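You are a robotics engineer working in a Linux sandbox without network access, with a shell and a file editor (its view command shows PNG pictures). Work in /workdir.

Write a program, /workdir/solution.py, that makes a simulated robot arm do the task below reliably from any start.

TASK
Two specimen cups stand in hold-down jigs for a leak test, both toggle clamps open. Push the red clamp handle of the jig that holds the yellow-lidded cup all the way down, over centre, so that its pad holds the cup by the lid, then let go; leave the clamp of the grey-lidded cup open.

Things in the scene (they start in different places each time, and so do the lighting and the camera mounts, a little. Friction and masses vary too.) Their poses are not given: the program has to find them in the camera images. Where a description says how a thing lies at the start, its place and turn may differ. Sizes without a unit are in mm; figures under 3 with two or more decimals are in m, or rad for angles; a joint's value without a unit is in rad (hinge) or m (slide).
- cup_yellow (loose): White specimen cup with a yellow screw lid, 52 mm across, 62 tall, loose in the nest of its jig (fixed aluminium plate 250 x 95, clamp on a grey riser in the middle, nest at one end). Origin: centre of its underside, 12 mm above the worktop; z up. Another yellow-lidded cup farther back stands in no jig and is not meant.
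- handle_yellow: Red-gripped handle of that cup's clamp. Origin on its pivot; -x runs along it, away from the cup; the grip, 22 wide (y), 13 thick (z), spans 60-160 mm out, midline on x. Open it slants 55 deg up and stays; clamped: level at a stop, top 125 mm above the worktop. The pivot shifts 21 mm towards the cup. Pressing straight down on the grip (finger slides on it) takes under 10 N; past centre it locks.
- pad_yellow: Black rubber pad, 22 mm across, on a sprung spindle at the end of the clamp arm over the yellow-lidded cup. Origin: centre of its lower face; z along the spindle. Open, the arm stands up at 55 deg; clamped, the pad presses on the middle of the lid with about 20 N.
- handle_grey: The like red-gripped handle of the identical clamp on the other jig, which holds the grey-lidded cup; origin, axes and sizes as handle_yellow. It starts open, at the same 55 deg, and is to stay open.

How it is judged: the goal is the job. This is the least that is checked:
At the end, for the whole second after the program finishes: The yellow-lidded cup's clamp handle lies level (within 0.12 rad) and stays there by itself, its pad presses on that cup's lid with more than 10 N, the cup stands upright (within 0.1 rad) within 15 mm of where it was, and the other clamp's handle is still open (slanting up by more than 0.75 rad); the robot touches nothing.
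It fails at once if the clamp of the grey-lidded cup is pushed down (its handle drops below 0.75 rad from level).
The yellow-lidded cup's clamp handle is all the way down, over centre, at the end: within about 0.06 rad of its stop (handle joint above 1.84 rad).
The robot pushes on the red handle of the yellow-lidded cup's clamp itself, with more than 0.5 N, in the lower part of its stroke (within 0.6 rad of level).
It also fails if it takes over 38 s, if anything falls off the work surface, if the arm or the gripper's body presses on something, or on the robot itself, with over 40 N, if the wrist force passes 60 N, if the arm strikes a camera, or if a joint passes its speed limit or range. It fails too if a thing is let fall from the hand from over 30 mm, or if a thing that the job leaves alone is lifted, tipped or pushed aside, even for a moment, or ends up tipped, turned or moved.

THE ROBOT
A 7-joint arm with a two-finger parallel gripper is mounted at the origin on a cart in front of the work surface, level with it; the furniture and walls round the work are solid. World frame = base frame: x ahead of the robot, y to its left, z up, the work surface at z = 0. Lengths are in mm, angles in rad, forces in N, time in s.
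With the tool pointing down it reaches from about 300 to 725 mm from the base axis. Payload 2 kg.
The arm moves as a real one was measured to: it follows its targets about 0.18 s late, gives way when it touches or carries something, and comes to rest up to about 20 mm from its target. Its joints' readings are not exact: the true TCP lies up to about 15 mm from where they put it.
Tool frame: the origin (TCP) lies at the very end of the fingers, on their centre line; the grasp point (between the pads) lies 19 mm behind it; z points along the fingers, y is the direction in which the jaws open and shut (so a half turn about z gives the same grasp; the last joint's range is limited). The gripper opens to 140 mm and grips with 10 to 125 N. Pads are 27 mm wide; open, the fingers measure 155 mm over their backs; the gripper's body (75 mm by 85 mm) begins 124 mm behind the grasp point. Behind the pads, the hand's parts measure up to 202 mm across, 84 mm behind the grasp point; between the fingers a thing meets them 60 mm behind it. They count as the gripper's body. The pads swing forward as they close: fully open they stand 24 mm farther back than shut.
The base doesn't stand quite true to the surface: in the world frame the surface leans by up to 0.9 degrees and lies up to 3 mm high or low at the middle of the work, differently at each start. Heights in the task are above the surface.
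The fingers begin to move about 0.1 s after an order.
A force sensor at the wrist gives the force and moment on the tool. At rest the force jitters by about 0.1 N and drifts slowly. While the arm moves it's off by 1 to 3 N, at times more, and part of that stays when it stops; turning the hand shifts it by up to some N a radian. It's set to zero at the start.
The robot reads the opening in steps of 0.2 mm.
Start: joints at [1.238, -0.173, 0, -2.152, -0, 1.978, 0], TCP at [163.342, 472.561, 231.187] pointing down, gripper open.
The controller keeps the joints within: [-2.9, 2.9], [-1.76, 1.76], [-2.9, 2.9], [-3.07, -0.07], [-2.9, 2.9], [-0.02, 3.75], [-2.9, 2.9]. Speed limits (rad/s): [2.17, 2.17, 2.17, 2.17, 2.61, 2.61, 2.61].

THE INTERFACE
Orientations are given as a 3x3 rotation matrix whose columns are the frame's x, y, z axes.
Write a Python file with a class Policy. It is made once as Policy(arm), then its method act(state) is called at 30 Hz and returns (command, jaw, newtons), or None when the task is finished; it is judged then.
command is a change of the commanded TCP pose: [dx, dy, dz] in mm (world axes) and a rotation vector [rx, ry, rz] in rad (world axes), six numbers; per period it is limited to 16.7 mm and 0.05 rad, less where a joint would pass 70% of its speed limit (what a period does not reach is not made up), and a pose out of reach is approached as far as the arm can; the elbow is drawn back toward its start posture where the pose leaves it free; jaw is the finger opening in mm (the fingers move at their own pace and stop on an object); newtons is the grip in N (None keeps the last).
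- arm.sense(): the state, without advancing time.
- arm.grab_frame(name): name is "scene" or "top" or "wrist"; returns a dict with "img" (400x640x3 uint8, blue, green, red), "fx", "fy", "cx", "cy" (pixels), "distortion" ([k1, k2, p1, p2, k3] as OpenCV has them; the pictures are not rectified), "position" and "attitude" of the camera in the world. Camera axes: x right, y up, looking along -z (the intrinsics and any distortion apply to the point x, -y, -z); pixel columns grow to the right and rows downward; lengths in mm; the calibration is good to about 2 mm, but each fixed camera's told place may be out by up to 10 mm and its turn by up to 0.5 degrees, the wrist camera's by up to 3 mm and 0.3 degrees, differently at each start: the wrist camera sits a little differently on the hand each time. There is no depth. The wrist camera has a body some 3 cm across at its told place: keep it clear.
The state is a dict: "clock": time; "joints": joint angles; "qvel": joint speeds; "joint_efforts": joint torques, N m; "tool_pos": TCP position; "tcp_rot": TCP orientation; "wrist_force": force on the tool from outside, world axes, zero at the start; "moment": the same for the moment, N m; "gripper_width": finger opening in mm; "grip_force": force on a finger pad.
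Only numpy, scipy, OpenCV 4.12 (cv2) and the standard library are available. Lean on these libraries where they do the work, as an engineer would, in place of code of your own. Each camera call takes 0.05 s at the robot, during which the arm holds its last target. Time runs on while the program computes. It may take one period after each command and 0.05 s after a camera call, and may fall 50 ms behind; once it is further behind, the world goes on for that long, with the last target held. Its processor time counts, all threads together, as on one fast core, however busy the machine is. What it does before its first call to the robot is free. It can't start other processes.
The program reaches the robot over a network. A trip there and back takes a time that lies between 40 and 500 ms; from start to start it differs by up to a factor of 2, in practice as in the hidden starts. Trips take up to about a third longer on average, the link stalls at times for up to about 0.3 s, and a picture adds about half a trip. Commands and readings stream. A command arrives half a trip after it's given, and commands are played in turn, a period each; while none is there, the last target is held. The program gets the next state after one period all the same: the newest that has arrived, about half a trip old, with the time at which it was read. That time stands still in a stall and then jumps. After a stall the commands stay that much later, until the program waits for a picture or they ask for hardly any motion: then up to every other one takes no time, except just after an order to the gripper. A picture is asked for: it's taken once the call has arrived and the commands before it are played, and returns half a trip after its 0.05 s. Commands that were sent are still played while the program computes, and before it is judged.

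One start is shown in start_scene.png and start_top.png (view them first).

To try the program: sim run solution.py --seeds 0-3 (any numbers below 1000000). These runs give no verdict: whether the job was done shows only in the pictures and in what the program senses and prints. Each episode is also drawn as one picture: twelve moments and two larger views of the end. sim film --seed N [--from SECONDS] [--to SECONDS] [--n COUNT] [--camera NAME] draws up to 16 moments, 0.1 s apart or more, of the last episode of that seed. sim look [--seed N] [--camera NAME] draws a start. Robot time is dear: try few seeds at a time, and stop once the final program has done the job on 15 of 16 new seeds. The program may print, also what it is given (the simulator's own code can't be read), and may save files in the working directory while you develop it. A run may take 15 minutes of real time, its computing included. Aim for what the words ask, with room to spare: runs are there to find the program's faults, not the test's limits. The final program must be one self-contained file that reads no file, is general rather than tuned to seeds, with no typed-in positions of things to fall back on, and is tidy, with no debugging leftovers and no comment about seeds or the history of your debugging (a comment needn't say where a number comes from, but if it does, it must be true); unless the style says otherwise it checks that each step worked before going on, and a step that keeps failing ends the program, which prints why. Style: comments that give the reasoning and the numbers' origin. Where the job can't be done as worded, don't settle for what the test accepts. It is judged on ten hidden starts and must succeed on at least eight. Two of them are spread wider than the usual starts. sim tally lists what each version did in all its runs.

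View /workdir/start_scene.png

View /workdir/start_top.png

```bash
cd /workdir; ls -la; sim --help; sim run --help; sim look --help; sim film --help; nproc; python3 -V
```

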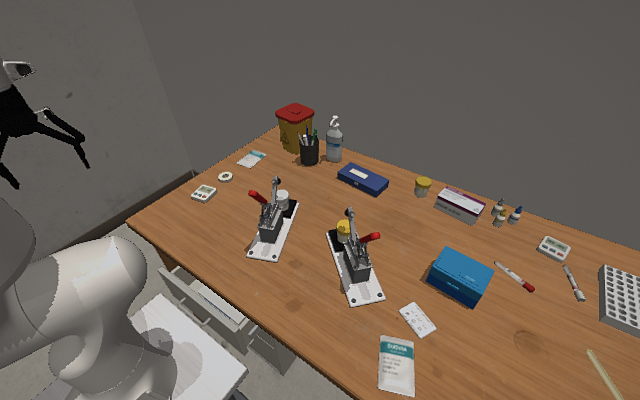

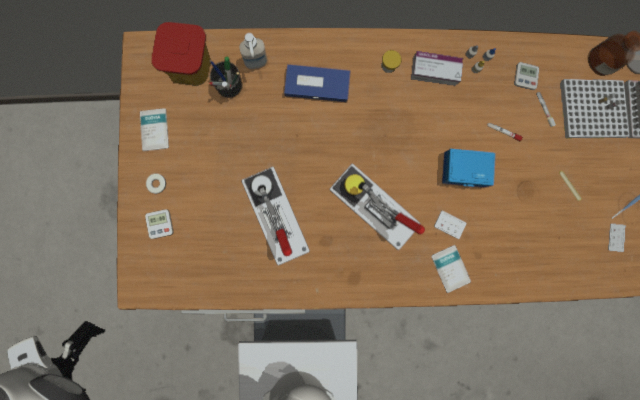

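```text
total 716
drwxr-xr-x  3 agent agent   4096 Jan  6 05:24 .
drwxr-xr-x 23 root  root    4096 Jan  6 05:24 ..
drwxr-xr-x  2 agent agent   4096 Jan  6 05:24 pics
-rw-r--r--  1 agent agent 344521 Jan  1  1970 start_scene.png
-rw-r--r--  1 agent agent 368714 Jan  1  1970 start_top.png
usage: sim [-h] {run,look,film,tally} ...

positional arguments:
  {run,look,film,tally}

options:
  -h, --help            show this help message and exit
usage: sim run [-h] [--seeds SEEDS] [--film] program

positional arguments:
  program

options:
  -h, --help     show this help message and exit
  --seeds SEEDS
  --film
usage: sim look [-h] [--seed SEED] [--camera CAMERA]

options:
  -h, --help       show this help message and exit
  --seed SEED
  --camera CAMERA
usage: sim film [-h] [--seed SEED] [--from START] [--to STOP] [--n N]
                [--camera CAMERA]

options:
  -h, --help       show this help message and exit
  --seed SEED
  --from START
  --to STOP
  --n N
  --camera CAMERA
4
Python 3.13.15
```

```bash
cd /workdir; for s in 0 1 2 3 4 5; do sim look --seed $s --camera top; done; sim look --seed 0 --camera wrist; sim look --seed 0;  ls -la pics; python3 -c "import cv2,scipy,numpy;print(cv2.__version__,scipy.__version__,numpy.__version__)"; pip list 2>/dev/null
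```

```text
picture: /workdir/pics/look_1.png
picture: /workdir/pics/look_2.png
picture: /workdir/pics/look_3.png
picture: /workdir/pics/look_4.png
picture: /workdir/pics/look_5.png
picture: /workdir/pics/look_6.png
picture: /workdir/pics/look_7.png
picture: /workdir/pics/look_8.png
total 2796
drwxr-xr-x 2 agent agent   4096 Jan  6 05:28 .
drwxr-xr-x 3 agent agent   4096 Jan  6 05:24 ..
-rw-r--r-- 1 agent agent 362239 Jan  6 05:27 look_1.png
-rw-r--r-- 1 agent agent 366383 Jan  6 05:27 look_2.png
-rw-r--r-- 1 agent agent 368525 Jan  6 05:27 look_3.png
-rw-r--r-- 1 agent agent 365385 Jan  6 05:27 look_4.png
-rw-r--r-- 1 agent agent 365580 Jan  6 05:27 look_5.png
-rw-r--r-- 1 agent agent 367999 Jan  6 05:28 look_6.png
-rw-r--r-- 1 agent agent 307277 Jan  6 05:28 look_7.png
-rw-r--r-- 1 agent agent 334478 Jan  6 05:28 look_8.png
4.12.0 1.16.1 2.3.5
```

```bash
cd /workdir; python3 -c "
import cv2,numpy as np
I=[cv2.imread(f'pics/look_{i}.png') for i in range(1,9)]
print([i.shape for i in I])
cv2.imwrite('m.png',np.vstack([np.hstack(I[2*k:2*k+2]) for k in range(4)]))"
```

View /workdir/m.png

```text
[(400, 640, 3), (400, 640, 3), (400, 640, 3), (400, 640, 3), (400, 640, 3), (400, 640, 3), (400, 640, 3), (400, 640, 3)]
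```

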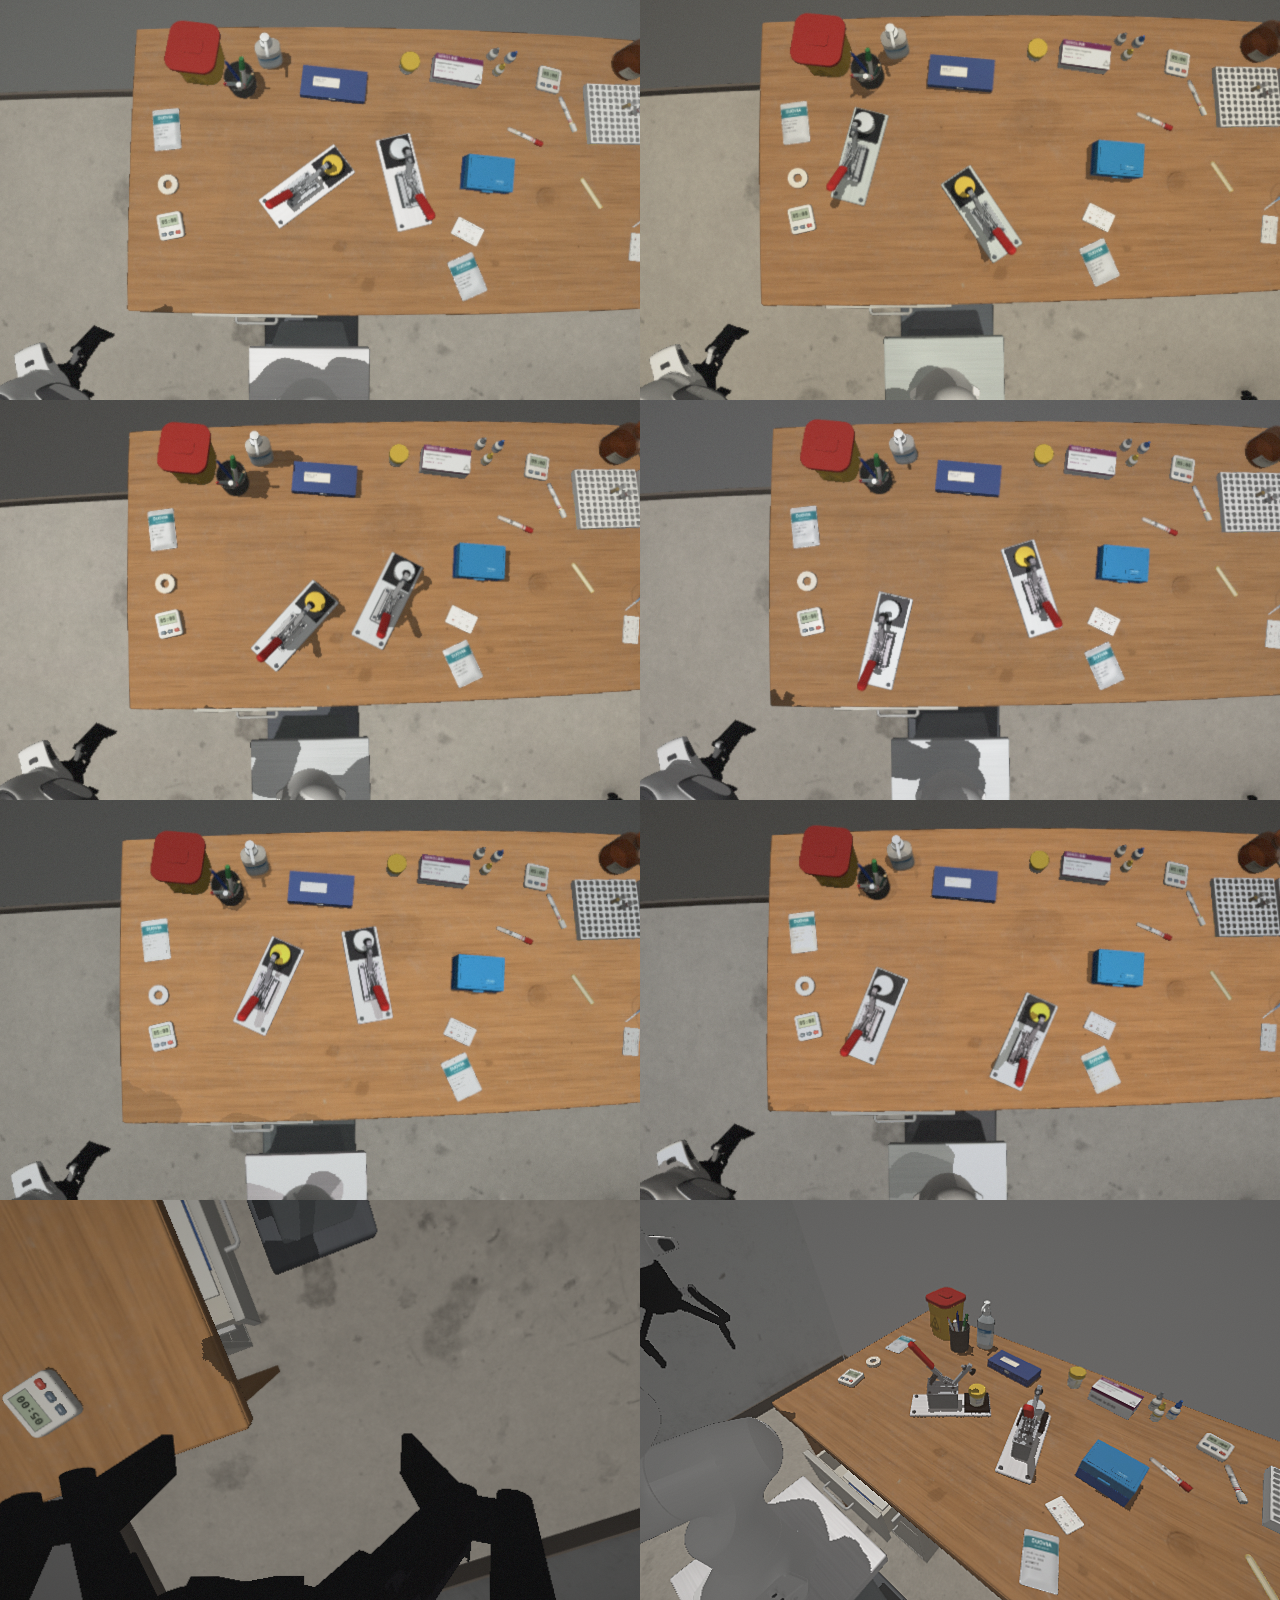

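```bash
cd /workdir; mkdir -p data; cat > survey.py <<'E'
import numpy as np, pickle
from scipy.spatial.transform import Rotation as Rot
np.set_printoptions(precision=3,suppress=True)
class Policy:
    def __init__(s,arm):
        s.arm=arm; s.g=s.run(); s.log=[]; s.fr=[]
    def act(s,st):
        s.st=st
        c=next(s.g,None)
        s.log.append((st,getattr(s,'p',None)))
        if c is None: pickle.dump((s.log,s.fr),open('data/survey.pkl','wb'))
        return c
    def grab(s,n):
        f=s.arm.grab_frame(n); s.fr.append((n,f,s.arm.sense()))
        print(n,{k:np.array(v) for k,v in f.items() if k!='img'})
    def move(s,p,R,T,w=1.0):
        p0=s.p.copy(); rv=Rot.from_matrix(R@s.R.T).as_rotvec(); n=int(T*30); u0=0
        for i in range(1,n+1):
            t=i/n;u=t*t*(3-2*t); d=(np.array(p)-p0)*(u-u0); s.p=s.p+d
            yield (list(d)+list(rv*(u-u0)),0,40); u0=u
        s.R=R
        for i in range(int(w*30)): yield ([0]*6,0,40)
        print(s.st['clock'],s.p,s.st['tool_pos'],s.st['joints'],s.st['wrist_force'],Rot.from_matrix(np.array(s.st['tcp_rot'])@R.T).as_rotvec())
    def run(s):
        s.p=np.array(s.st['tool_pos'],float); s.R=np.array(s.st['tcp_rot']); print(s.st)
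        for n in ('top','scene','wrist'): s.grab(n)
        R0=s.R.copy()
        Rz=lambda a:Rot.from_euler('z',a).as_matrix()@R0
        yield from s.move([200,450,380],R0,1,0)
        yield from s.move([430,60,360],Rz(-1.238),2.5)
        s.grab('wrist');s.grab('scene')
        yield from s.move([430,60,360],Rz(-1.238+1.0),2)
        s.grab('wrist')
        yield from s.move([480,-60,360],Rz(-1.238-1.0),3)
        s.grab('wrist')
        yield from s.move([480,0,360],Rz(-1.238),2)
        s.grab('wrist')
E
sim run survey.py --seeds 0
```

```text
seed 0: ran (17.96 s)
  peaks (forces smoothed over 0.04 s; joint_speed as a share of its limit): {'wrist_N': 1.52, 'joint_speed': 0.32}
  printed:
    {'clock': 0.0, 'joints': array([ 1.238, -0.168,  0.   , -2.152, -0.   ,  1.978,  0.   ]), 'qvel': array([-0.001, -0.   , -0.001,  0.   ,  0.   ,  0.002,  0.   ]), 'joint_efforts': array([ -0.084, -26.754,  -0.258,  24.327,   0.645,   2.665,  -0.029]), 'tool_pos': array([163.147, 472.002, 228.44 ]), 'tcp_rot': array([[ 0.327,  0.945, -0.002],
           [ 0.945, -0.327, -0.005],
           [-0.005,  0.   , -1.   ]]), 'wrist_force': array([0., 0., 0.]), 'moment': array([-0.001, -0.001, -0.002]), 'grip_force': 0.0, 'gripper_width': 140.049}
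    top {'fx': array(538.273), 'fy': array(538.273), 'cx': array(317.422), 'cy': array(193.011), 'distortion': array([-0.162,  0.   ,  0.   ,  0.   ,  0.   ]), 'position': array([ 476.72 ,  -29.388, 1427.944]), 'attitude': array([[-0.   ,  0.998, -0.062],
           [-1.   , -0.001, -0.007],
           [-0.007,  0.062,  0.998]])}
    scene {'fx': array(300.744), 'fy': array(300.744), 'cx': array(314.658), 'cy': array(197.306), 'distortion': array([0.014, 0.   , 0.   , 0.   , 0.   ]), 'position': array([  64.263, -438.185,  688.307]), 'attitude': array([[ 0.613,  0.56 , -0.557],
           [-0.79 ,  0.403, -0.463],
           [-0.035,  0.724,  0.689]])}
    wrist {'fx': array(337.706), 'fy': array(337.706), 'cx': array(320.791), 'cy': array(206.672), 'distortion': array([0.016, 0.   , 0.   , 0.   , 0.   ]), 'position': array([118.741, 410.73 , 453.945]), 'attitude': array([[-0.945, -0.319, -0.071],
           [ 0.327, -0.923, -0.203],
           [-0.   , -0.215,  0.977]])}
    1.725 [200. 450. 380.] [186.259 459.628 332.444] [ 1.218 -0.209 -0.033 -1.93  -0.     1.723 -0.036] [0.783 0.662 0.322] [ 0.009  0.004 -0.016]
    5.225 [430.  60. 360.] [422.951  57.225 356.488] [ 0.427 -0.412 -0.226 -2.047 -0.098  1.633  0.216] [ 5.145 -5.325 -0.094] [-0.01   0.004  0.01 ]
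    wrist {'fx': array(337.706), 'fy': array(337.706), 'cx': array(320.791), 'cy': array(206.672), 'distortion': array([0.016, 0.   , 0.   , 0.   , 0.   ]), 'position': array([351.233,  81.309, 582.024]), 'attitude': array([[-0.006, -0.977, -0.212],
           [ 1.   , -0.008,  0.009],
           [-0.011, -0.212,  0.977]])}
    scene {'fx': array(300.744), 'fy': array(300.744), 'cx': array(314.658), 'cy': array(197.306), 'distortion': array([0.014, 0.   , 0.   , 0.   , 0.   ]), 'position': array([  64.263, -438.185,  688.307]), 'attitude': array([[ 0.613,  0.56 , -0.557],
           [-0.79 ,  0.403, -0.463],
           [-0.035,  0.724,  0.689]])}
    8.7583 [430.  60. 360.] [422.301  58.477 356.495] [ 0.326 -0.404 -0.144 -2.047 -0.065  1.635 -0.788] [ 1.576 -0.314  0.134] [-0.007  0.008 -0.013]
    wrist {'fx': array(337.706), 'fy': array(337.706), 'cx': array(320.791), 'cy': array(206.672), 'distortion': array([0.016, 0.   , 0.   , 0.   , 0.   ]), 'position': array([365.765,  11.654, 582.769]), 'attitude': array([[-0.834, -0.54 , -0.111],
           [ 0.552, -0.816, -0.173],
           [ 0.003, -0.206,  0.979]])}
    13.0417 [480. -60. 360.] [471.746 -61.992 356.3  ] [-0.101 -0.25  -0.018 -1.908 -0.018  1.648  0.859] [  3.17 -10.8    0.13] [-0.016  0.01   0.024]
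    wrist {'fx': array(337.706), 'fy': array(337.706), 'cx': array(320.791), 'cy': array(206.672), 'distortion': array([0.016, 0.   , 0.   , 0.   , 0.   ]), 'position': array([451.432,  13.947, 580.798]), 'attitude': array([[ 0.828, -0.549, -0.111],
           [ 0.56 ,  0.805,  0.194],
           [-0.017, -0.223,  0.975]])}
    16.3167 [480.   0. 360.] [475.788  -2.832 356.33 ] [ 0.011 -0.25  -0.005 -1.908 -0.017  1.648  0.025] [ 5.17  -5.289 -0.057] [-0.015  0.005 -0.017]
    wrist {'fx': array(337.706), 'fy': array(337.706), 'cx': array(320.791), 'cy': array(206.672), 'distortion': array([0.016, 0.   , 0.   , 0.   , 0.   ]), 'position': array([404.968,  23.831, 581.837]), 'attitude': array([[ 0.017, -0.978, -0.21 ],
           [ 1.   ,  0.014,  0.019],
           [-0.016, -0.21 ,  0.978]])}
seed 0 drawn, picture: /workdir/pics/film_1_0.png
1 run
```

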